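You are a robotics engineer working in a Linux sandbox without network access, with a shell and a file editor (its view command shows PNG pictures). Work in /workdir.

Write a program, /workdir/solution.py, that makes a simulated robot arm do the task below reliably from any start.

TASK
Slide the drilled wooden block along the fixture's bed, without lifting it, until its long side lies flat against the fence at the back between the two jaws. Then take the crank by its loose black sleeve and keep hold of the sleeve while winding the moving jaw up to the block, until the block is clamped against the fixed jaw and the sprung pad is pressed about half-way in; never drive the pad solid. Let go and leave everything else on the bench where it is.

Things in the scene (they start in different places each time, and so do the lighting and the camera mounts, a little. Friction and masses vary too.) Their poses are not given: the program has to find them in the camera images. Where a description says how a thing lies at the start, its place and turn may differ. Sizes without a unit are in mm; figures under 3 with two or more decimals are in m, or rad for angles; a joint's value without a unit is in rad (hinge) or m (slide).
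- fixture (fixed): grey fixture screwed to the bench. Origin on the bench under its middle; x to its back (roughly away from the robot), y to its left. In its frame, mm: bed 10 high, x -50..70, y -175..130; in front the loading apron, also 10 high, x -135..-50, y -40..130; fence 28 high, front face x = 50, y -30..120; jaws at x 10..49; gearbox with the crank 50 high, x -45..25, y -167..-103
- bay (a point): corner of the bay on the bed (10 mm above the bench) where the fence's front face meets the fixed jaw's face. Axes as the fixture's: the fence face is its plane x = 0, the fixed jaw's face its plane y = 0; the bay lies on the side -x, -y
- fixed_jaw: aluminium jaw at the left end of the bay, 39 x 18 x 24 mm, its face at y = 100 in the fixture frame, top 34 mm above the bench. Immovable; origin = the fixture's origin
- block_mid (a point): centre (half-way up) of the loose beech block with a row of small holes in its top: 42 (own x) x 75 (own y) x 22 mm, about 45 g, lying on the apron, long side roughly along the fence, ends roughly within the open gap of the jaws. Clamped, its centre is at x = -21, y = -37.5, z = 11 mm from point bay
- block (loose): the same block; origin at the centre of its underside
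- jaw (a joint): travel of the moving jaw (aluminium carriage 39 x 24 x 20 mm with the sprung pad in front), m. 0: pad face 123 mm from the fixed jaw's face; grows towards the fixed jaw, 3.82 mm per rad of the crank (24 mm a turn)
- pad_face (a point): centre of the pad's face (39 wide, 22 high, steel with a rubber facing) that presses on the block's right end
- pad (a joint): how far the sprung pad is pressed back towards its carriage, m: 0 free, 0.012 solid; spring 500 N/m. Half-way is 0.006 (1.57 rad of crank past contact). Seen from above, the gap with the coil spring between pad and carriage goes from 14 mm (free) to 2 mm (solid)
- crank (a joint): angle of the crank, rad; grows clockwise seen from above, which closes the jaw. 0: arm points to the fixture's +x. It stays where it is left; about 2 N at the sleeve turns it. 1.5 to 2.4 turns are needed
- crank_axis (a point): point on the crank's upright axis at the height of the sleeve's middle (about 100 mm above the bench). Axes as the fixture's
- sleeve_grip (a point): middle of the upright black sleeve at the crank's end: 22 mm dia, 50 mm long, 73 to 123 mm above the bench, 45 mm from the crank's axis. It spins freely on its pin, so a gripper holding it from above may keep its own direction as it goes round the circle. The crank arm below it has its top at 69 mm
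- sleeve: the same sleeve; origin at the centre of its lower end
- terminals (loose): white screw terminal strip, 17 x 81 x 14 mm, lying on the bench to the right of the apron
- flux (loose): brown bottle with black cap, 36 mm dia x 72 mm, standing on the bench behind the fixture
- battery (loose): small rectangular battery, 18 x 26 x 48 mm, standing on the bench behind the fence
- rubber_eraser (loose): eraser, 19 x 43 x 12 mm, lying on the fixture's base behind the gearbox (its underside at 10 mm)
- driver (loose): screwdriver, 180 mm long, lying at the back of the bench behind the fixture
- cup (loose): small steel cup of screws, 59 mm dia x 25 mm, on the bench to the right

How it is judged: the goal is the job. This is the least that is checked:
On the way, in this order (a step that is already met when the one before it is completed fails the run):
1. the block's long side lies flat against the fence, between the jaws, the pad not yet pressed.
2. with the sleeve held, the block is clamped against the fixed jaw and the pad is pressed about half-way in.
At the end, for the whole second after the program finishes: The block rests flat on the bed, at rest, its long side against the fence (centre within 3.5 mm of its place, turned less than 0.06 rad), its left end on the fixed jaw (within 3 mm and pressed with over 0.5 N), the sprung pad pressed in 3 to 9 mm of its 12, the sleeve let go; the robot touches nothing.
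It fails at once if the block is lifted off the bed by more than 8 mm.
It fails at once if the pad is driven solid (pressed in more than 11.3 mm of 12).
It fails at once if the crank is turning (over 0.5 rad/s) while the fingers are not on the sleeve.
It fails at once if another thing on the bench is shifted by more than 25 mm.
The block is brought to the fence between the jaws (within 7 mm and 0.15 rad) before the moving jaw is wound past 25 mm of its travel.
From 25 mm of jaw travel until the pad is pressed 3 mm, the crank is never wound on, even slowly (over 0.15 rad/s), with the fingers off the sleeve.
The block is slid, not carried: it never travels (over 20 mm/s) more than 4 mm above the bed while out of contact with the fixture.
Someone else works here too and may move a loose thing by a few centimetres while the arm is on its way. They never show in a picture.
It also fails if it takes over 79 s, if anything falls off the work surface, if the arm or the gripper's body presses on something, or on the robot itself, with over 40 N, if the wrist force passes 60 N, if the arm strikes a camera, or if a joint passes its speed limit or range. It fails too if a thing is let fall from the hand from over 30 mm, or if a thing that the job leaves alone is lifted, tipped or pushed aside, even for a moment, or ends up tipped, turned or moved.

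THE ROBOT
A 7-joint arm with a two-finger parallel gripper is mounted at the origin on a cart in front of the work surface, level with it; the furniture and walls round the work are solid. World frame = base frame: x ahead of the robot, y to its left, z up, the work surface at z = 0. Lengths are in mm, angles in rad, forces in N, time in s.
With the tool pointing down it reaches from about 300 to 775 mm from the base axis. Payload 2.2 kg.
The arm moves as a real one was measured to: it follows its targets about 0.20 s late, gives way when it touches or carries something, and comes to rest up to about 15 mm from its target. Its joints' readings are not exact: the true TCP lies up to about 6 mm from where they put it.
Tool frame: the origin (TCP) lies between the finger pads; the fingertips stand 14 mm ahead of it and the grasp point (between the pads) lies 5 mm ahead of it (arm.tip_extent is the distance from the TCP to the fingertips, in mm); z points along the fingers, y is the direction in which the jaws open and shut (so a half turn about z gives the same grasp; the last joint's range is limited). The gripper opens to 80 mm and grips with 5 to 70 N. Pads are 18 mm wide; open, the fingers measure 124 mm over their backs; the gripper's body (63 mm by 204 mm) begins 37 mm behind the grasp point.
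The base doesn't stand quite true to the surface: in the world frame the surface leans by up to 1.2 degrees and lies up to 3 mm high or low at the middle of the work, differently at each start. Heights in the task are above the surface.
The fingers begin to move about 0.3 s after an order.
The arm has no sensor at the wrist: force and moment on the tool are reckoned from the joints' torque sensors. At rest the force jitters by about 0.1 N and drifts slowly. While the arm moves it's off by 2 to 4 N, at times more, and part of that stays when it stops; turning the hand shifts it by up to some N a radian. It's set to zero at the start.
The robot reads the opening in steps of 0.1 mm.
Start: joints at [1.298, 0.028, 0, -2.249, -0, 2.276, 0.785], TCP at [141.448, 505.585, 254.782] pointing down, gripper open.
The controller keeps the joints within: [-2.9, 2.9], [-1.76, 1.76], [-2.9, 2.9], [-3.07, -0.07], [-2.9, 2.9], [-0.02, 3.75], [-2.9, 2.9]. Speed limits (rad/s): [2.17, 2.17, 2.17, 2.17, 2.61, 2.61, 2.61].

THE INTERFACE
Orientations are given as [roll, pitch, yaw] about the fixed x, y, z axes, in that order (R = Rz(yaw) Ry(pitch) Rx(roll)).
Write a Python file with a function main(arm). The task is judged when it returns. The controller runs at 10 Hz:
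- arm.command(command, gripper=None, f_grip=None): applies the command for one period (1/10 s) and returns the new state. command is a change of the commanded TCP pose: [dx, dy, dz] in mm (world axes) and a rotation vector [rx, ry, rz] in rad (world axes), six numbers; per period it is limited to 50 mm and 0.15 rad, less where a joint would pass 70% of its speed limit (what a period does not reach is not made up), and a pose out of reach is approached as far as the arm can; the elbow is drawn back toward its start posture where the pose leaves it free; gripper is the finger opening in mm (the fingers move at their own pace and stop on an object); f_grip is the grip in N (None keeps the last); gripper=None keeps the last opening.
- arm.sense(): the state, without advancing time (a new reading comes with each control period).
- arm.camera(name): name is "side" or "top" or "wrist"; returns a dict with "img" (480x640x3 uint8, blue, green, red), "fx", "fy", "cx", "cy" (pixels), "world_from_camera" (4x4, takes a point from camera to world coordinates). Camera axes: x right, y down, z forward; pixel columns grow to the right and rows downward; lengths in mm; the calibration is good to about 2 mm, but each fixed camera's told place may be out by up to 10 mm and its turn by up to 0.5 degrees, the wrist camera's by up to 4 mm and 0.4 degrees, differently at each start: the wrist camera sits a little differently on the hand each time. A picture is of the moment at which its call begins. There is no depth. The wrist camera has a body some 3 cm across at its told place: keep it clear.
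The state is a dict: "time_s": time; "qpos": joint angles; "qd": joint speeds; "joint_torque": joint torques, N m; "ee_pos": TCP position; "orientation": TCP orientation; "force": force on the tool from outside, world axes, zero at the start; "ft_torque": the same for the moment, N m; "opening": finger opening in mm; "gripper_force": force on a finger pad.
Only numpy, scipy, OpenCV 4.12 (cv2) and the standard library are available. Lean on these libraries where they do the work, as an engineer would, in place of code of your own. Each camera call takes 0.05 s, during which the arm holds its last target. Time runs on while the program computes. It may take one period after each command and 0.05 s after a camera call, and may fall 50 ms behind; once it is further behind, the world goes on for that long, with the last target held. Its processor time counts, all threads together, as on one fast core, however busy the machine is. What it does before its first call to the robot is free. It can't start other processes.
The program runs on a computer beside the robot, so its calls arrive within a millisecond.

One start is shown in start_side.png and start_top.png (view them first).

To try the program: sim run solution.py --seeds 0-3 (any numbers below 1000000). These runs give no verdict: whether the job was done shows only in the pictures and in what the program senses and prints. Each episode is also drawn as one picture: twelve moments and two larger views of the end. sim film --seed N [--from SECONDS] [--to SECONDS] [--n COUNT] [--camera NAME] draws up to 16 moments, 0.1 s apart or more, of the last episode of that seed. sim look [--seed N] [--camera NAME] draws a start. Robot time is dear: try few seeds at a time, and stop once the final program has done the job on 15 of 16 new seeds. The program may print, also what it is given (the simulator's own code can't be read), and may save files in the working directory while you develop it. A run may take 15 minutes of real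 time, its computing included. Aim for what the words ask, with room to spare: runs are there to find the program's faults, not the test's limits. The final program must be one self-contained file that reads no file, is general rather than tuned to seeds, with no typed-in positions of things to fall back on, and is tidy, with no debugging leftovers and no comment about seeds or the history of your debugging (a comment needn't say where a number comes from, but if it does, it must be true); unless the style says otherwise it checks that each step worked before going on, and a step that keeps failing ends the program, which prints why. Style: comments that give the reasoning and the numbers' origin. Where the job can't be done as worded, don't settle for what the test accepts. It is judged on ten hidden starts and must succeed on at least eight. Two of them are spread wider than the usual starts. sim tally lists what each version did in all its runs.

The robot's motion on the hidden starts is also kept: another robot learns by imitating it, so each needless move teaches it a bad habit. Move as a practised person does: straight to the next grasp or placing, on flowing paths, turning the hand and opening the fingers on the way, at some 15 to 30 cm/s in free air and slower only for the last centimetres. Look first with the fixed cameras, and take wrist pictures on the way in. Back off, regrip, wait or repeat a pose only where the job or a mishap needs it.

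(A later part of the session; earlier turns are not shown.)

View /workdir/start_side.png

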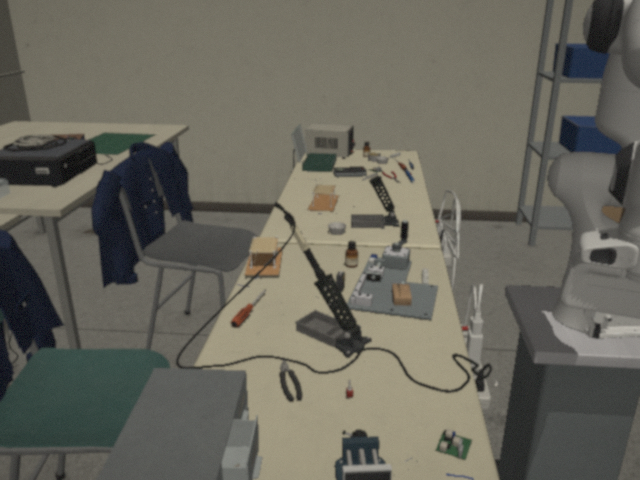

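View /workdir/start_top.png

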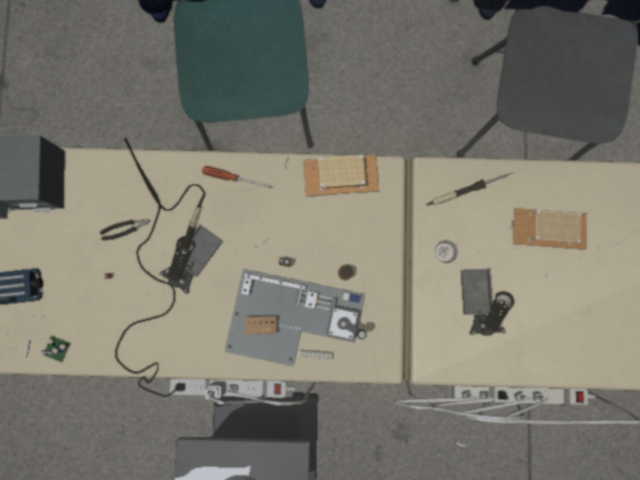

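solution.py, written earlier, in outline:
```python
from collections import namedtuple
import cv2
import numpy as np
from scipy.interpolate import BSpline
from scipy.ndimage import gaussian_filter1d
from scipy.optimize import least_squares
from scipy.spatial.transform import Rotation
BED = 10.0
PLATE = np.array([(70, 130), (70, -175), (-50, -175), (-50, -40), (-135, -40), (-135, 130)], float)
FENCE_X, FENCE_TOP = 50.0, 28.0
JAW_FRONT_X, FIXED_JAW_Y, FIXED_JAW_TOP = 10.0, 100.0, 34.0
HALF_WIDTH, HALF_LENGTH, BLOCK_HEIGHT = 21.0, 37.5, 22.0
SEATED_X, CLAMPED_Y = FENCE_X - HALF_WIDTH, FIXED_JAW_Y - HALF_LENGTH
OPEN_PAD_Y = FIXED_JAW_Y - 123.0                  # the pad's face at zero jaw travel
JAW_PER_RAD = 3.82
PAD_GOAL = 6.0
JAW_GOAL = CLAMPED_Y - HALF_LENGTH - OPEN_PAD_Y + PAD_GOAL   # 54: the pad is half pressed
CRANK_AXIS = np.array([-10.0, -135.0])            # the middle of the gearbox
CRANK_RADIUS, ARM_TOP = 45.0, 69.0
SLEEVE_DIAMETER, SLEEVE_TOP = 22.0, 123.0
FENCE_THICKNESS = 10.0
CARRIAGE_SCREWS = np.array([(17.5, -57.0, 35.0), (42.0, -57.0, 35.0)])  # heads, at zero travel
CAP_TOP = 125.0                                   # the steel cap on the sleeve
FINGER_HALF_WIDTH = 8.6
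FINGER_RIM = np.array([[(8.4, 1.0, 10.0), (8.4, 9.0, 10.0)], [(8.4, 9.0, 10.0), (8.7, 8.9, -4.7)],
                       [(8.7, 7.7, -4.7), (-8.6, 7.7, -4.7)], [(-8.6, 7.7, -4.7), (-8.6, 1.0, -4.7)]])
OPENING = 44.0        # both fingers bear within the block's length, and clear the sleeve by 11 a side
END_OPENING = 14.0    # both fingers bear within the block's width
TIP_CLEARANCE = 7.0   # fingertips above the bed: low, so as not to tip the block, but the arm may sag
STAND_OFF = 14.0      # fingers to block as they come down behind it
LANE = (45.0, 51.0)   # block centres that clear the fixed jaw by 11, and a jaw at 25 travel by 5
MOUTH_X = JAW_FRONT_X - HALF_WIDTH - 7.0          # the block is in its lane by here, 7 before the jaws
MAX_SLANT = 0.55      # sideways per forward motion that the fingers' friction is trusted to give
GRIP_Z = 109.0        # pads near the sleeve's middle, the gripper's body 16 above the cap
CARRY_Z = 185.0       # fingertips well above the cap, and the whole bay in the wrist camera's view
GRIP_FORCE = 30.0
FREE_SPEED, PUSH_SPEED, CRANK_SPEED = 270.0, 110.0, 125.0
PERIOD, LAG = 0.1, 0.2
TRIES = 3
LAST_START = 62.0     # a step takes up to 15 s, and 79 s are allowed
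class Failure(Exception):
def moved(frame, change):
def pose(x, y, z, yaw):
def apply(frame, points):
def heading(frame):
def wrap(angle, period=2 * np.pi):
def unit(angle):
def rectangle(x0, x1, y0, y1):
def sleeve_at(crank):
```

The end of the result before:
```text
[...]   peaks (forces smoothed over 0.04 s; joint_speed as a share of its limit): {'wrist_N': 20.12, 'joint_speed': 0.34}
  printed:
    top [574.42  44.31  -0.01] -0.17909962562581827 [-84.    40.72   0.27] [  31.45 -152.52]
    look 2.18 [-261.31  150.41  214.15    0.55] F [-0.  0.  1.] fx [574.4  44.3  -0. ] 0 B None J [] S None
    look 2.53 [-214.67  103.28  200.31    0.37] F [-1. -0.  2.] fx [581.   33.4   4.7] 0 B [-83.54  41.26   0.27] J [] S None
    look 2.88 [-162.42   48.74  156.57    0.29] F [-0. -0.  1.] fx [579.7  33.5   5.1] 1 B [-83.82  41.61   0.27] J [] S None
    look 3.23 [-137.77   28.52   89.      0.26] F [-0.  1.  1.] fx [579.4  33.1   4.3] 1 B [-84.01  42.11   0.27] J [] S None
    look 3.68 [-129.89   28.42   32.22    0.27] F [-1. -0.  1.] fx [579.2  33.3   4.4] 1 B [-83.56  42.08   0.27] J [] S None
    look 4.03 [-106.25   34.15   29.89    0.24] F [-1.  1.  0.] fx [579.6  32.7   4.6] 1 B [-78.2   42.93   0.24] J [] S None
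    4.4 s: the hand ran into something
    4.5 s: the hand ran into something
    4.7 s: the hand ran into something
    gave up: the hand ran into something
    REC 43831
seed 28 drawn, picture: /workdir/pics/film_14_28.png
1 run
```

```bash
cd /workdir; cat > show.py <<'E'
import sys,pickle,numpy as np,cv2
from solution import *
np.set_printoptions(precision=2, suppress=True, linewidth=200)
log,pics=pickle.load(open('d/rec_%s.pkl'%sys.argv[1],'rb'))
class A:
    tip_extent=13.6;i=0
    def sense(s): return pics[min(s.i,len(pics)-1)][2]
    def camera(s,n): s.i+=1;return pics[s.i-1][1]
a=A();sc=Scene(a);O=[]
while a.i<len(pics):
    st=a.sense();c=pics[a.i][1]
    if a.i>2 and st['time_s']>12: sc.block=np.array([29,62.,0])
    sc.look('block','jaw','sleeve');v=View(c,-tool_frame(st)[:3,:3]@sc.mount);im=(255*(c['img']/255)**.7).astype(np.uint8)
    for F,parts,col in ((sc.fixture,FIXTURE_PARTS,(0,0,255)),(sc.fixture@pose(*sc.block[:2],BED,sc.block[2]),[BLOCK_PART],(0,255,0))):
        for p in parts:
            for u in v.project(F,silhouette(p,v.eye_in(F),4.)[0]):
                if abs(u).max()<2000: cv2.circle(im,tuple(u.round().astype(int)),1,col,-1)
    print('%.2f'%st['time_s'],sc.fixture[:3,3],Rotation.from_matrix(sc.fixture[:3,:3]).as_euler('xyz').round(3).tolist(),sc.block)
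    cv2.putText(im,'%.2f'%st['time_s'],(5,20),0,.7,(0,255,255),2);O.append(im)
k=int(sys.argv[2]) if len(sys.argv)>2 else 0
O=(O[k:]+[O[0]*0]*9)[:9]
cv2.imwrite('d/s%s.png'%sys.argv[1],np.vstack([np.hstack(O[i:i+3]) for i in (0,3,6)]))
E
python3 show.py 46137;python3 show.py 43831 >/dev/null; cat > lg.py <<'E'
import sys,pickle,numpy as np
np.set_printoptions(precision=1, suppress=True, linewidth=200)
log,pics=pickle.load(open('d/rec_%s.pkl'%sys.argv[1],'rb'))
for c,k,s in log:
    if float(sys.argv[2])<=s['time_s']<=float(sys.argv[3]): print('%.2f'%s['time_s'],c[:3],'%.2f'%c[5],s['ee_pos'],'F',s['force'],'qd',s['qd'],'%.1f'%s['opening'])
E
python3 lg.py 43831 3.6 5; echo; python3 lg.py 46137 3.5 20
```

View /workdir/d/s46137.png

View /workdir/pics/film_14_28.png

```text
2.77 [ 505.74 -159.09    0.14] [0.0, -0.0, -0.169] [-66.03  38.64  -0.09]
3.12 [ 505.91 -159.39   -8.74] [0.004, -0.008, -0.165] [-64.87  35.79  -0.09]
3.48 [ 504.61 -155.95   -7.53] [0.005, -0.006, -0.16] [-66.22  39.69  -0.09]
3.83 [ 504.66 -153.78   -6.74] [0.008, -0.002, -0.156] [-65.85  38.77  -0.09]
4.28 [ 502.57 -149.99   -5.49] [0.014, 0.004, -0.154] [-62.55  35.18  -0.1 ]
4.62 [ 508.01 -154.5    -2.66] [0.014, 0.008, -0.156] [-63.35  39.46  -0.07]
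4.97 [ 505.67 -155.95   -1.93] [0.014, 0.009, -0.156] [-22.33  46.75  -0.  ]
5.53 [ 504.84 -157.05   -2.36] [0.015, 0.007, -0.159] [28.8  46.45  0.  ]
5.88 [ 503.83 -156.11   -3.51] [0.018, 0.015, -0.157] [28.76 45.81 -0.01]
6.22 [ 504.47 -157.1    -1.62] [0.012, 0.018, -0.159] [28.59 46.69  0.  ]
6.58 [ 501.69 -159.78   -1.5 ] [0.011, 0.018, -0.162] [28.47 48.46  0.  ]
6.92 [ 498.58 -163.58   -2.94] [0.009, 0.017, -0.16] [28.47 48.46  0.  ]
7.28 [ 496.66 -158.9    -3.45] [0.01, 0.017, -0.16] [28.47 48.46  0.  ]
16.23 [ 497.51 -156.62   -2.58] [0.011, 0.016, -0.16] [28.93 62.93  0.  ]
16.38 [ 497.78 -156.6    -2.38] [0.01, 0.014, -0.16] [28.92 62.66  0.  ]
3.68 [ 6.   0.7 -0.9] -0.00 [455.3  82.4  35.4] F [-1.2 -0.   0.7] qd [-0.1  0.2  0.1  0.1  0.   0.1 -0. ] 44.0
3.83 [15.9  1.  -0.2] -0.03 [460.9  82.9  31.5] F [-1.2 -0.9  0.3] qd [-0.1  0.1  0.   0.1 -0.  -0.  -0. ] 44.0
3.93 [9.2 0.3 0.5] -0.03 [468.9  83.1  32.1] F [-1.5 -0.6  0.1] qd [-0.1  0.1  0.   0.3 -0.  -0.   0. ] 44.0
4.03 [8.6 0.2 0.3] -0.03 [479.8  83.4  33.4] F [-0.8  0.8  0.2] qd [-0.1  0.1 -0.   0.3  0.  -0.1  0.2] 44.0
4.18 [12.4 -0.5  0.3] -0.05 [494.1  84.   34.4] F [-0.4  0.5  1.6] qd [-0.   0.1 -0.   0.3 -0.  -0.1  0.2] 44.0
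4.28 [ 8.  -0.3  0. ] -0.04 [501.9  84.4  34.3] F [-1.2 -0.2  0.9] qd [-0.   0.1 -0.   0.3  0.  -0.2  0.3] 44.0
4.38 [ 8.2 -0.3  0. ] -0.04 [509.4  84.8  34.5] F [-25.6  -4.9  23.6] qd [-0.  -0.   0.   0.1  0.2 -0.4  0. ] 44.0
4.48 [-27.1  -1.4   4.8] 0.10 [507.8  85.2  34.7] F [-14.8  -1.1  11.1] qd [-0.  -0.  -0.   0.   0.  -0.1  0.1] 44.0
4.58 [-1.6  0.4  0.2] -0.01 [507.1  85.5  34.5] F [-2.3 -0.   3.1] qd [-0.   0.   0.1 -0.  -0.   0.   0. ] 44.0
4.68 [-8.5  0.1  2.4] 0.00 [506.5  85.9  33.9] F [-1.1  0.2  2.3] qd [-0.1  0.   0.1 -0.  -0.   0.   0. ] 44.0
4.78 [ 7.2  0.5 -3.2] -0.00 [504.6  85.5  32.6] F [-0.6 -0.2  2.1] qd [-0.   0.   0.  -0.1 -0.   0.1  0. ] 44.0
4.88 [-8.2  0.3  2.6] -0.00 [502.7  85.4  31.3] F [-1.4  0.9  1.5] qd [-0.1 -0.   0.1 -0.  -0.1  0.   0. ] 44.0
4.98 [-9.4  0.4  9. ] -0.00 [501.8  85.5  30.7] F [-0.6  0.7  1.3] qd [-0.  -0.   0.  -0.1 -0.1  0.   0.1] 44.0

3.62 [  2.3  -2.4 -27. ] -0.01 [387.  -83.5 115.9] F [-1.1 -2.   1.2] qd [-0.1  0.9  0.3  0.3  1.1  0.4 -0.8] 44.0
3.73 [  1.2  -0.4 -15.1] -0.00 [391.8 -87.9  97. ] F [-1.7 -1.1  1.4] qd [-0.5  0.9  0.8  0.3  1.3  0.5 -0.9] 44.0
3.83 [  1.1  -0.5 -12.8] -0.00 [395.2 -89.6  77.3] F [-0.9 -0.9  2.2] qd [-0.6  0.8  0.8  0.3  0.8  0.4 -0.6] 44.0
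3.98 [  1.1  -0.3 -13.5] 0.00 [396.5 -92.   50.6] F [-0.6 -0.9  0.7] qd [-0.4  0.5  0.5  0.2  0.3  0.2 -0.2] 44.0
4.08 [ 1.1 -0.3 -2.4] 0.00 [397.  -93.7  37.7] F [-1.3 -1.   0.4] qd [-0.4  0.4  0.5  0.2  0.2  0.2 -0.2] 44.0
4.17 [ 1.4 -0.3 -1.4] -0.00 [398.  -94.9  28.1] F [-1.1 -1.2 -0.2] qd [-0.3  0.3  0.3  0.1 -0.   0.1 -0. ] 44.0
4.28 [ 5.7 -1.1 -0.7] 0.00 [399.1 -95.9  23.7] F [-7.   1.1  4.5] qd [-0.2 -0.1  0.1 -0.   0.   0.1 -0.1] 44.0
4.42 [16.6 -0.4  1.6] 0.02 [404.5 -97.7  23.8] F [-2.5 -1.8  0.4] qd [-0.1  0.1  0.1  0.1 -0.  -0.  -0. ] 44.0
4.53 [10.2 -0.4  0.4] 0.02 [411.7 -98.5  23.7] F [-3.2 -1.8  0.6] qd [-0.   0.1  0.   0.2 -0.1 -0.   0. ] 44.0
4.62 [10.2 -0.7  0.2] 0.02 [423.1 -98.8  24.4] F [-1.8 -2.1  1. ] qd [-0.   0.1  0.   0.3 -0.2 -0.1 -0. ] 44.0
4.78 [17.9 -2.1  1.5] 0.03 [439.7 -98.8  25. ] F [-0.4 -1.   0.1] qd [-0.   0.1  0.   0.3 -0.2 -0.1  0. ] 44.0
4.88 [11.8 -1.8  0.8] 0.01 [449.7 -99.6  25.2] F [ 0.6 -0.6  0.2] qd [-0.1  0.1  0.   0.3 -0.3 -0.2  0. ] 44.0
4.97 [11.6 -2.   0.5] -0.00 [ 462.1 -101.1   26.4] F [-0.9 -0.1  1.1] qd [-0.1  0.1  0.   0.4 -0.2 -0.2  0.1] 44.0
5.12 [15.6 -3.2  0.5] -0.00 [ 479.9 -104.3   28. ] F [ 0.6 -1.2  2.5] qd [-0.1  0.1  0.   0.3 -0.1 -0.2  0.1] 44.0
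5.22 [ 7.7 -1.6  0.3] -0.00 [ 489.7 -106.5   28.3] F [-0.  -1.9  1.8] qd [-0.1  0.2  0.   0.4 -0.2 -0.2  0.1] 44.0
5.33 [ 4.6 -0.9  0.2] -0.00 [ 500.1 -108.5   28.6] F [ 0.2 -1.6  1. ] qd [-0.1  0.2  0.   0.3 -0.1 -0.2  0.1] 44.0
5.42 [ 1.1 -0.2  0.1] -0.00 [ 508.5 -110.2   28.4] F [ 0.  -2.2  1.4] qd [-0.1  0.1  0.1  0.2 -0.1 -0.1  0.1] 44.0
5.53 [ 1.5 -0.1  0.1] -0.00 [ 511.6 -110.9   27.6] F [-4.9 -0.2  6.2] qd [-0.1  0.   0.   0.  -0.1 -0.1  0.1] 44.0
5.67 [-20.1   6.    8.4] 0.01 [ 511.7 -110.8   27.5] F [-5.  -0.1  6.8] qd [-0.   0.   0.  -0.  -0.1  0.   0. ] 44.0
5.78 [-9.7  1.4  5.4] 0.00 [ 510.7 -110.5   26.9] F [ 0.2 -1.8  1.5] qd [-0.  -0.   0.  -0.1 -0.1 -0.   0. ] 44.0
5.88 [-6.4  0.7 14.3] -0.00 [ 505.7 -109.3   26.2] F [-0.4 -2.3  0.7] qd [-0.  -0.1  0.  -0.2 -0.1 -0.   0.1] 44.0
6.03 [-0.5 -0.3 33.8] 0.00 [ 497.4 -107.3   33. ] F [-1.1 -1.7  0.2] qd [-0.  -0.3 -0.  -0.2 -0.2 -0.   0.1] 44.0
6.12 [-0.4 -0.4 27.4] -0.00 [ 496.5 -107.1   46.2] F [-1.3 -1.3 -0.6] qd [ 0.  -0.5 -0.1 -0.1 -0.4 -0.3  0.3] 44.0
6.22 [-0.2 -1.1 27.6] -0.00 [ 498.2 -108.7   69.7] F [-0.3 -0.   0.4] qd [ 0.  -0.7 -0.2 -0.1 -0.4 -0.6  0.3] 44.0
6.38 [  3.8 -22.9  32.8] -0.00 [ 501.  -111.1  114.5] F [ 0.6 -0.9  1.7] qd [ 0.  -0.7 -0.1 -0.  -0.3 -0.6  0.1] 44.0
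6.47 [  3.4 -24.9  10. ] -0.00 [ 500.2 -116.3  141.2] F [0.8 1.1 1.5] qd [-0.  -0.6 -0.2  0.  -0.2 -0.6  0. ] 44.0
6.58 [  3.5 -26.5   4.2] -0.00 [ 498.2 -130.7  164.4] F [0.1 0.1 1.8] qd [-0.2 -0.4 -0.2  0.1 -0.1 -0.4 -0.1] 44.0
6.72 [  4.2 -41.2   0.7] -0.00 [ 495.9 -165.3  184.7] F [-0.2 -1.3  3.1] qd [-0.4  0.  -0.1  0.2 -0.  -0.2 -0.4] 44.0
6.83 [  3.1 -27.1  -1.4] -0.00 [ 494.1 -190.4  190. ] F [-0.1  0.4  2. ] qd [-0.4  0.1 -0.1  0.3  0.  -0.2 -0.5] 44.0
6.92 [  3.3 -24.4  -2.7] -0.00 [ 493.2 -219.9  192.7] F [ 0.3 -1.   2.4] qd [-0.5  0.3 -0.   0.4  0.  -0.1 -0.5] 44.0
7.08 [  1.8 -34.   -9.8] 0.00 [ 493.7 -261.3  191.7] F [ 0.8 -3.3  2.9] qd [-0.3  0.4  0.   0.4  0.  -0.1 -0.3] 44.0
7.17 [ -0.3  -6.2 -17.1] 0.00 [ 495.2 -282.7  187.5] F [ 1.  -2.5  2.7] qd [-0.3  0.4  0.   0.4  0.1 -0.  -0.4] 44.0
7.28 [  0.2  -1.  -16.5] 0.00 [ 495.7 -301.6  178.4] F [ 0.6 -3.6  2.6] qd [-0.3  0.4  0.1  0.3  0.1  0.  -0.3] 44.0
7.42 [ -0.3   0.9 -20.3] 0.00 [ 495.1 -313.3  155.3] F [-1.2 -2.4  0.7] qd [-0.1  0.4  0.1  0.1  0.1  0.2 -0.1] 44.0
7.53 [ 0.7  0.6 -9.6] 0.00 [ 496.7 -313.2  139.4] F [-1.  -1.4  2.2] qd [-0.1  0.3  0.2  0.   0.1  0.3 -0. ] 44.0
7.62 [ 1.1  0.1 -6.1] 0.00 [ 498.4 -310.6  124. ] F [-0.  -0.7  1.8] qd [-0.1  0.3  0.2  0.   0.   0.2 -0. ] 44.0
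7.72 [ 1.4 -0.5 -2.4] -0.00 [ 499.9 -308.6  112.1] F [-1.  -0.5  0.8] qd [-0.1  0.2  0.1  0.1 -0.   0.1 -0. ] 44.0
7.83 [ 1.5 -1.2 -0.6] -0.00 [ 501.4 -308.3  105. ] F [-0.7 -1.   1. ] qd [-0.1  0.1  0.1  0.1  0.   0.1 -0. ] 44.0
7.92 [ 1.3 -1.5 -0.1] -0.00 [ 503.2 -309.3  102.3] F [-0.3 -0.9  1.5] qd [-0.1  0.1  0.1  0.1  0.  -0.  -0. ] 44.0
8.03 [ 0.7 -1.1  0.4] -0.00 [ 505.2 -311.2  102.4] F [-0.9 -1.   1.2] qd [-0.1  0.   0.1  0.1 -0.   0.   0. ] 44.0
8.12 [ 0.1 -0.5  0.3] -0.00 [ 507.  -313.1  103.3] F [-0.5 -1.1  1.2] qd [-0.1  0.   0.1  0.1  0.  -0.   0. ] 37.8
8.22 [-0.5  0.   0.1] -0.00 [ 508.1 -314.4  104.1] F [-0.4 -1.3  1.9] qd [-0.1  0.   0.1  0.  -0.  -0.   0. ] 28.8
8.32 [-0.8  0.4 -0.2] -0.00 [ 508.8 -313.9  104. ] F [-0.3 -0.7  1.9] qd [-0.1  0.   0.1  0.  -0.   0.  -0. ] 24.6
8.43 [-1.   0.3 -0.1] -0.00 [ 509.4 -312.9  103.8] F [-0.3 -1.   1.6] qd [-0.  -0.   0.1  0.   0.  -0.  -0. ] 22.3
8.53 [0. 0. 0.] 0.00 [ 509.4 -312.9  103.6] F [-1.1 -0.5  4.4] qd [-0.1  0.   0.1  0.   0.  -0.   0. ] 21.4
8.62 [-4.   4.3  3.8] 0.01 [ 509.5 -313.   103.5] F [-2.   0.5  6.4] qd [-0.1 -0.   0.1 -0.  -0.   0.  -0. ] 21.4
8.72 [-3.7 -5.1 -0. ] 0.00 [ 509.5 -313.   103.6] F [-2.4  0.5  4.5] qd [-0. -0.  0.  0. -0. -0. -0.] 21.4
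8.82 [-6.8 -6.5  0. ] 0.00 [ 509.3 -313.3  103.6] F [-1.2  1.9  4.5] qd [-0.1 -0.   0.1 -0.  -0.   0.   0. ] 21.4
8.93 [-10.8  -6.1   0.1] 0.00 [ 507.8 -315.7  103.6] F [0.3 1.6 3.6] qd [-0.1 -0.   0.  -0.  -0.   0.  -0. ] 21.4
9.03 [-12.1  -2.9   0.1] 0.00 [ 503.2 -321.5  103.5] F [2.  0.5 3.7] qd [-0.2 -0.   0.  -0.1 -0.   0.  -0.1] 21.4
9.12 [-12.4   0.5   0.2] 0.00 [ 494.7 -328.8  103.2] F [2.3 0.9 4.2] qd [-0.2 -0.1  0.  -0.2 -0.   0.1 -0.1] 21.4
9.22 [-11.8   3.9   0.2] 0.00 [ 483.7 -334.1  103. ] F [ 2.3 -0.   4.5] qd [-0.2 -0.2  0.  -0.3 -0.   0.1 -0.1] 21.4
9.32 [-10.3   7.    0.2] 0.00 [ 472.3 -336.1  102.9] F [ 2.4 -2.1  2.4] qd [-0.1 -0.2  0.  -0.4 -0.1  0.2 -0.1] 21.4
9.43 [-8.   9.6  0.2] 0.00 [ 461.6 -335.2  102.8] F [ 1.3 -3.6  3.1] qd [-0.1 -0.2  0.  -0.4 -0.1  0.2 -0. ] 21.4
9.53 [-5.1 11.4  0.2] 0.00 [ 451.3 -331.7  102.8] F [ 1.  -5.8  3.6] qd [-0.  -0.2  0.  -0.4 -0.1  0.2  0. ] 21.4
9.62 [-1.8 12.3  0.2] 0.00 [ 441.7 -325.6  102.8] F [-1.5 -6.7  2.6] qd [-0.  -0.2  0.  -0.4 -0.1  0.2 -0. ] 21.4
9.72 [ 1.7 12.3  0.1] 0.00 [ 433.6 -316.8  102.8] F [-4.8 -7.2  3. ] qd [-0.  -0.2  0.1 -0.4 -0.1  0.1  0. ] 21.4
9.82 [ 5.  11.4  0.1] 0.00 [ 427.8 -305.6  102.9] F [-6.4 -6.   3.3] qd [ 0.  -0.2  0.1 -0.3 -0.1  0.1  0.2] 21.4
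9.93 [8.  9.6 0. ] 0.00 [ 425.4 -292.5  103. ] F [-7.4 -3.9  3.7] qd [ 0.1 -0.2  0.1 -0.2 -0.1  0.   0.2] 21.4
10.03 [10.3  7.  -0.1] 0.00 [ 427.4 -277.8  103.3] F [-7.1 -1.9  4. ] qd [ 0.2 -0.1  0.1 -0.1 -0.   0.   0.3] 21.4
10.12 [11.8  4.  -0.1] 0.00 [ 434.8 -263.2  103.5] F [-3.2 -1.9  1. ] qd [ 0.2  0.   0.1  0.  -0.   0.1  0.3] 21.4
10.22 [12.4  0.6 -0.2] 0.00 [ 445.9 -252.9  103.8] F [ 0.6 -4.4 -1.8] qd [ 0.1  0.1  0.1  0.1 -0.   0.1  0.2] 21.4
10.32 [12.1 -2.9 -0.2] 0.00 [ 455.9 -248.3  103.9] F [-2.3 -3.  -1.3] qd [ 0.1  0.1  0.1  0.2 -0.  -0.   0.1] 21.4
10.43 [10.9 -6.1 -0.2] 0.00 [ 465.4 -246.3  104.1] F [-2.6 -1.5 -2.9] qd [ 0.   0.2  0.1  0.3 -0.  -0.1  0.1] 21.4
10.53 [ 8.8 -8.8 -0.2] 0.00 [ 474.6 -246.6  104.3] F [-3.   0.3 -2.4] qd [-0.   0.2  0.1  0.3  0.  -0.2  0. ] 21.4
10.62 [  6.  -10.9  -0.2] 0.00 [ 484.3 -248.9  104.4] F [-1.8  1.6 -2.6] qd [ 0.   0.2  0.   0.4 -0.  -0.2  0. ] 21.4
10.72 [  2.8 -12.1  -0.2] 0.00 [ 494.1 -253.5  104.4] F [-1.   1.3 -2.5] qd [-0.   0.2  0.   0.4  0.  -0.2  0. ] 21.4
10.82 [ -0.6 -12.4  -0.2] 0.00 [ 502.6 -260.9  104.4] F [-0.1  3.9 -2.5] qd [-0.1  0.2 -0.   0.4  0.  -0.1  0. ] 21.4
10.93 [ -4.  -11.8  -0.1] 0.00 [ 509.2 -270.4  104.4] F [ 2.5  3.7 -1.9] qd [-0.1  0.2  0.   0.3  0.  -0.1 -0. ] 21.4
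11.03 [ -7.1 -10.2  -0. ] 0.00 [ 513.2 -281.8  104.3] F [ 4.4  2.7 -2.1] qd [-0.2  0.2  0.   0.3 -0.  -0.  -0.1] 21.4
11.12 [-9.6 -7.9  0. ] 0.00 [ 513.9 -294.9  104.1] F [ 7.5 -0.  -2.3] qd [-0.2  0.1 -0.   0.2  0.   0.  -0.2] 21.4
11.22 [-11.4  -5.    0.1] 0.00 [ 510.5 -308.5  103.9] F [ 8.7 -3.2 -2.1] qd [-0.2  0.  -0.   0.1  0.   0.  -0.2] 21.4
11.32 [-12.4  -1.6   0.2] 0.00 [ 502.5 -321.7  103.5] F [ 2.7 -1.9  2.5] qd [-0.3 -0.  -0.  -0.  -0.  -0.  -0.2] 21.4
11.43 [-12.3   1.8   0.2] 0.00 [ 491.1 -330.8  103.2] F [ 1.7 -0.5  2.6] qd [-0.2 -0.1 -0.  -0.2 -0.   0.  -0.2] 21.4
11.53 [-11.4   5.1   0.2] 0.00 [ 479.5 -335.1  102.9] F [ 2.7 -3.2  2.9] qd [-0.1 -0.1 -0.  -0.2 -0.   0.  -0.1] 21.4
11.62 [-9.5  8.   0.3] 0.00 [ 468.8 -336.1  102.8] F [ 2.3 -4.4  3.2] qd [-0.1 -0.2 -0.  -0.3 -0.   0.1 -0.1] 21.4
11.72 [-6.9 10.3  0.2] 0.00 [ 458.6 -334.5  102.7] F [ 1.7 -6.7  2.2] qd [-0.  -0.2 -0.  -0.4 -0.   0.2 -0. ] 21.4
11.82 [-3.8 11.9  0.2] 0.00 [ 448.4 -330.3  102.7] F [ 0.6 -8.3  2.6] qd [-0.  -0.2 -0.  -0.4 -0.   0.2 -0. ] 21.4
11.93 [-0.4 12.5  0.2] 0.00 [ 438.8 -323.3  102.7] F [-1.3 -7.2  3.4] qd [ 0.  -0.3  0.  -0.4 -0.   0.1  0. ] 21.4
12.03 [ 3.  12.1  0.1] 0.00 [ 431.2 -313.4  102.7] F [-4.3 -7.4  3.5] qd [ 0.1 -0.2  0.  -0.4 -0.   0.1  0. ] 21.4
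12.12 [ 6.2 10.8  0. ] 0.00 [ 426.4 -301.2  102.9] F [-7.7 -6.7  4. ] qd [ 0.1 -0.2  0.1 -0.3 -0.   0.   0.2] 21.4
12.22 [ 8.9  8.7 -0. ] 0.00 [ 425.5 -287.   103.1] F [-7.7 -4.7  5.2] qd [ 0.2 -0.1  0.1 -0.2 -0.  -0.   0.3] 21.4
12.32 [11.   5.9 -0.1] 0.00 [ 429.7 -271.8  103.3] F [-5.6 -2.4  3. ] qd [ 0.2 -0.   0.1 -0.1 -0.   0.   0.3] 21.4
12.43 [12.2  2.7 -0.2] 0.00 [ 439.2 -258.2  103.8] F [ 2.8 -5.4 -7.6] qd [ 0.2  0.   0.1  0.  -0.   0.2  0.3] 21.4
12.53 [12.4 -0.8 -0.2] 0.00 [ 450.  -250.7  103.9] F [-0.1 -6.7 -5.2] qd [ 0.1  0.1  0.   0.2 -0.  -0.   0.2] 21.4
12.62 [11.8 -4.1 -0.2] 0.00 [ 459.5 -247.4  104. ] F [-2.1 -4.2 -2. ] qd [ 0.1  0.1  0.   0.2 -0.  -0.   0.1] 21.4
12.72 [10.2 -7.2 -0.2] 0.00 [ 468.7 -246.3  104.1] F [-2.2 -2.7 -2. ] qd [ 0.   0.2  0.   0.3 -0.  -0.1  0.1] 21.4
12.82 [ 7.8 -9.7 -0.2] 0.00 [ 478.1 -247.2  104.3] F [-1.4 -0.1 -3.1] qd [ 0.   0.2  0.   0.4 -0.  -0.2  0. ] 21.4
12.93 [  4.8 -11.5  -0.2] 0.00 [ 487.9 -250.4  104.4] F [-0.8  1.9 -1.8] qd [ 0.   0.2  0.   0.4  0.  -0.2 -0. ] 21.4
13.03 [  1.5 -12.4  -0.2] 0.00 [ 497.3 -256.   104.3] F [-0.6  2.3 -0.6] qd [-0.   0.2 -0.   0.4  0.  -0.1  0. ] 21.4
13.12 [ -1.9 -12.3  -0.1] 0.00 [ 505.2 -264.1  104.3] F [ 1.3  2.9 -1. ] qd [-0.1  0.2  0.   0.4 -0.  -0.1  0. ] 21.4
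13.22 [ -5.2 -11.3  -0.1] 0.00 [ 510.8 -274.1  104.3] F [ 4.7  2.7 -1. ] qd [-0.1  0.2 -0.   0.3  0.  -0.1 -0.1] 21.4
13.32 [-8.1 -9.4  0. ] 0.00 [ 513.8 -285.9  104.2] F [ 6.5  0.9 -2.9] qd [-0.2  0.1 -0.   0.2  0.   0.  -0.2] 21.4
13.43 [-10.4  -6.8   0.1] 0.00 [ 513.3 -298.9  104. ] F [ 9.   0.5 -2.9] qd [-0.2  0.1 -0.   0.1  0.   0.  -0.2] 21.4
13.53 [-11.9  -3.7   0.1] 0.00 [ 508.5 -312.6  103.8] F [ 9.4 -1.4 -3.1] qd [-0.2  0.  -0.1  0.  -0.   0.  -0.2] 21.4
13.62 [-8.3 -0.6  0.1] 0.00 [ 498.9 -325.6  103.1] F [-1.7  2.5  9.4] qd [-0.2 -0.  -0.  -0.1  0.  -0.1 -0.2] 21.4
13.72 [-2.5  0.1  0. ] 0.00 [ 487.8 -332.4  103. ] F [ 0.2 -0.5  3.4] qd [-0.1 -0.1 -0.  -0.2  0.  -0.  -0.1] 21.4
13.82 [-0.7  0.1  0. ] 0.00 [ 480.3 -334.9  103. ] F [ 1.8 -2.5  0.5] qd [-0.1 -0.1 -0.  -0.1 -0.  -0.  -0.1] 21.4
13.93 [-1.2  0.1  0. ] 0.00 [ 477.  -335.6  103. ] F [ 1.3 -2.7  0.1] qd [-0. -0. -0. -0. -0.  0. -0.] 21.4
14.03 [-2.9  0.4  0.1] 0.00 [ 475.9 -335.7  102.9] F [ 1.8 -3.1  0. ] qd [-0. -0. -0. -0.  0.  0. -0.] 21.4
14.12 [-3.9  0.9  0.1] 0.00 [ 474.9 -335.8  102.9] F [ 1.8 -3.3 -0. ] qd [-0. -0. -0. -0.  0.  0. -0.] 21.4
14.22 [-3.5  1.1  0.1] 0.00 [ 472.7 -336.   102.9] F [ 1.2 -3.7  0.1] qd [-0.  -0.  -0.  -0.1 -0.   0.  -0. ] 21.4
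14.32 [-2.2  0.9  0. ] 0.00 [ 469.5 -336.1  102.8] F [ 1.3 -4.3 -0.1] qd [-0.  -0.1 -0.  -0.1 -0.   0.  -0. ] 21.4
14.43 [-0.7  0.3  0. ] 0.00 [ 466.  -336.   102.8] F [ 1.7 -4.   0.1] qd [-0.  -0.1 -0.  -0.1  0.   0.  -0. ] 21.4
14.53 [-0.6  0.3  0. ] 0.00 [ 463.2 -335.6  102.8] F [ 1.6 -4.   0.1] qd [-0.  -0.   0.  -0.1 -0.   0.  -0. ] 21.4
14.62 [12.5 -3.5 -1.5] -0.01 [ 461.4 -335.3  102.8] F [ 1.  -3.5 -0.3] qd [-0. -0. -0. -0. -0.  0. -0.] 21.4
14.72 [0. 0. 0.] 0.00 [ 461.3 -335.3  102.9] F [ 0.6 -3.7 -0.6] qd [ 0. -0.  0. -0.  0. -0.  0.] 21.4
14.82 [0. 0. 0.] 0.00 [ 461.3 -335.3  102.8] F [ 0.8 -3.6 -0.7] qd [ 0. -0.  0. -0.  0. -0.  0.] 21.4
14.93 [0. 0. 0.] 0.00 [ 461.6 -334.9  102.8] F [-0.9 -1.3  0.6] qd [ 0.  0.  0.  0. -0.  0. -0.] 27.7
15.03 [-1.5  0.7  4.5] 0.00 [ 462.1 -334.2  102.8] F [-0.7 -1.4  0.8] qd [-0.  0.  0.  0. -0.  0. -0.] 37.2
15.12 [ 0.  -0.3  9. ] -0.00 [ 462.4 -333.9  103. ] F [-0.6 -1.5  0.1] qd [ 0. -0. -0. -0.  0. -0. -0.] 43.1
15.22 [ 0.1 -0.4 13.5] -0.00 [ 463.  -334.3  105. ] F [-0.6 -1.5 -0.6] qd [-0.  -0.1  0.   0.   0.  -0.   0. ] 43.9
15.32 [ 0.1 -0.3 18.3] -0.00 [ 463.8 -334.7  111.2] F [-0.8 -1.2 -0.9] qd [-0.  -0.2 -0.   0.  -0.  -0.2 -0. ] 44.0
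15.43 [ 0.4  1.2 21.2] 0.00 [ 464.5 -334.9  123.2] F [ 0.7 -1.6  0.2] qd [-0.  -0.3  0.   0.  -0.  -0.3  0. ] 44.0
15.53 [ 2.4 15.1 10.4] 0.00 [ 465.6 -335.2  141. ] F [-0.6 -2.3  1.2] qd [ 0.  -0.4  0.   0.  -0.  -0.4 -0. ] 44.0
15.62 [ 2.2 15.   5.4] 0.00 [ 467.5 -332.2  160.7] F [-0.7 -3.6  1.4] qd [ 0.  -0.4  0.1 -0.   0.  -0.4  0.1] 44.0
15.72 [ 1.7 12.6  3.7] 0.00 [ 471.8 -323.   176.5] F [ 0.6 -2.9  0.9] qd [ 0.1 -0.3  0.1 -0.1 -0.  -0.2  0.2] 44.0
15.82 [ 1.  10.7  2.3] 0.00 [ 476.3 -308.7  185.4] F [ 0.3 -1.9  1.5] qd [ 0.2 -0.2  0.1 -0.2 -0.  -0.1  0.2] 44.0
15.93 [0.2 8.1 1.1] 0.00 [ 479.2 -293.7  188.8] F [-0.  -1.5  1.1] qd [ 0.2 -0.2  0.1 -0.2 -0.  -0.   0.2] 44.0
16.02 [-0.8  4.4  0.3] -0.00 [ 480.  -281.2  189.5] F [-0.8 -1.5  1.8] qd [ 0.1 -0.1  0.  -0.2 -0.  -0.   0.2] 44.0
16.12 [-1.5  0.8 -0.1] -0.00 [ 479.  -272.9  189.5] F [-0.3 -0.4  1.3] qd [ 0.1 -0.1  0.  -0.1 -0.  -0.   0.1] 44.0
16.23 [-1.4 -0.1  0.1] -0.00 [ 477.  -269.1  189.5] F [ 0.2 -0.8  1.1] qd [ 0.  -0.1  0.  -0.1  0.   0.   0. ] 44.0
16.38 [0. 0. 0.] 0.00 [ 474.  -267.5  189.7] F [-0.3 -1.3  1.1] qd [ 0. -0.  0. -0. -0.  0.  0.] 44.0
```

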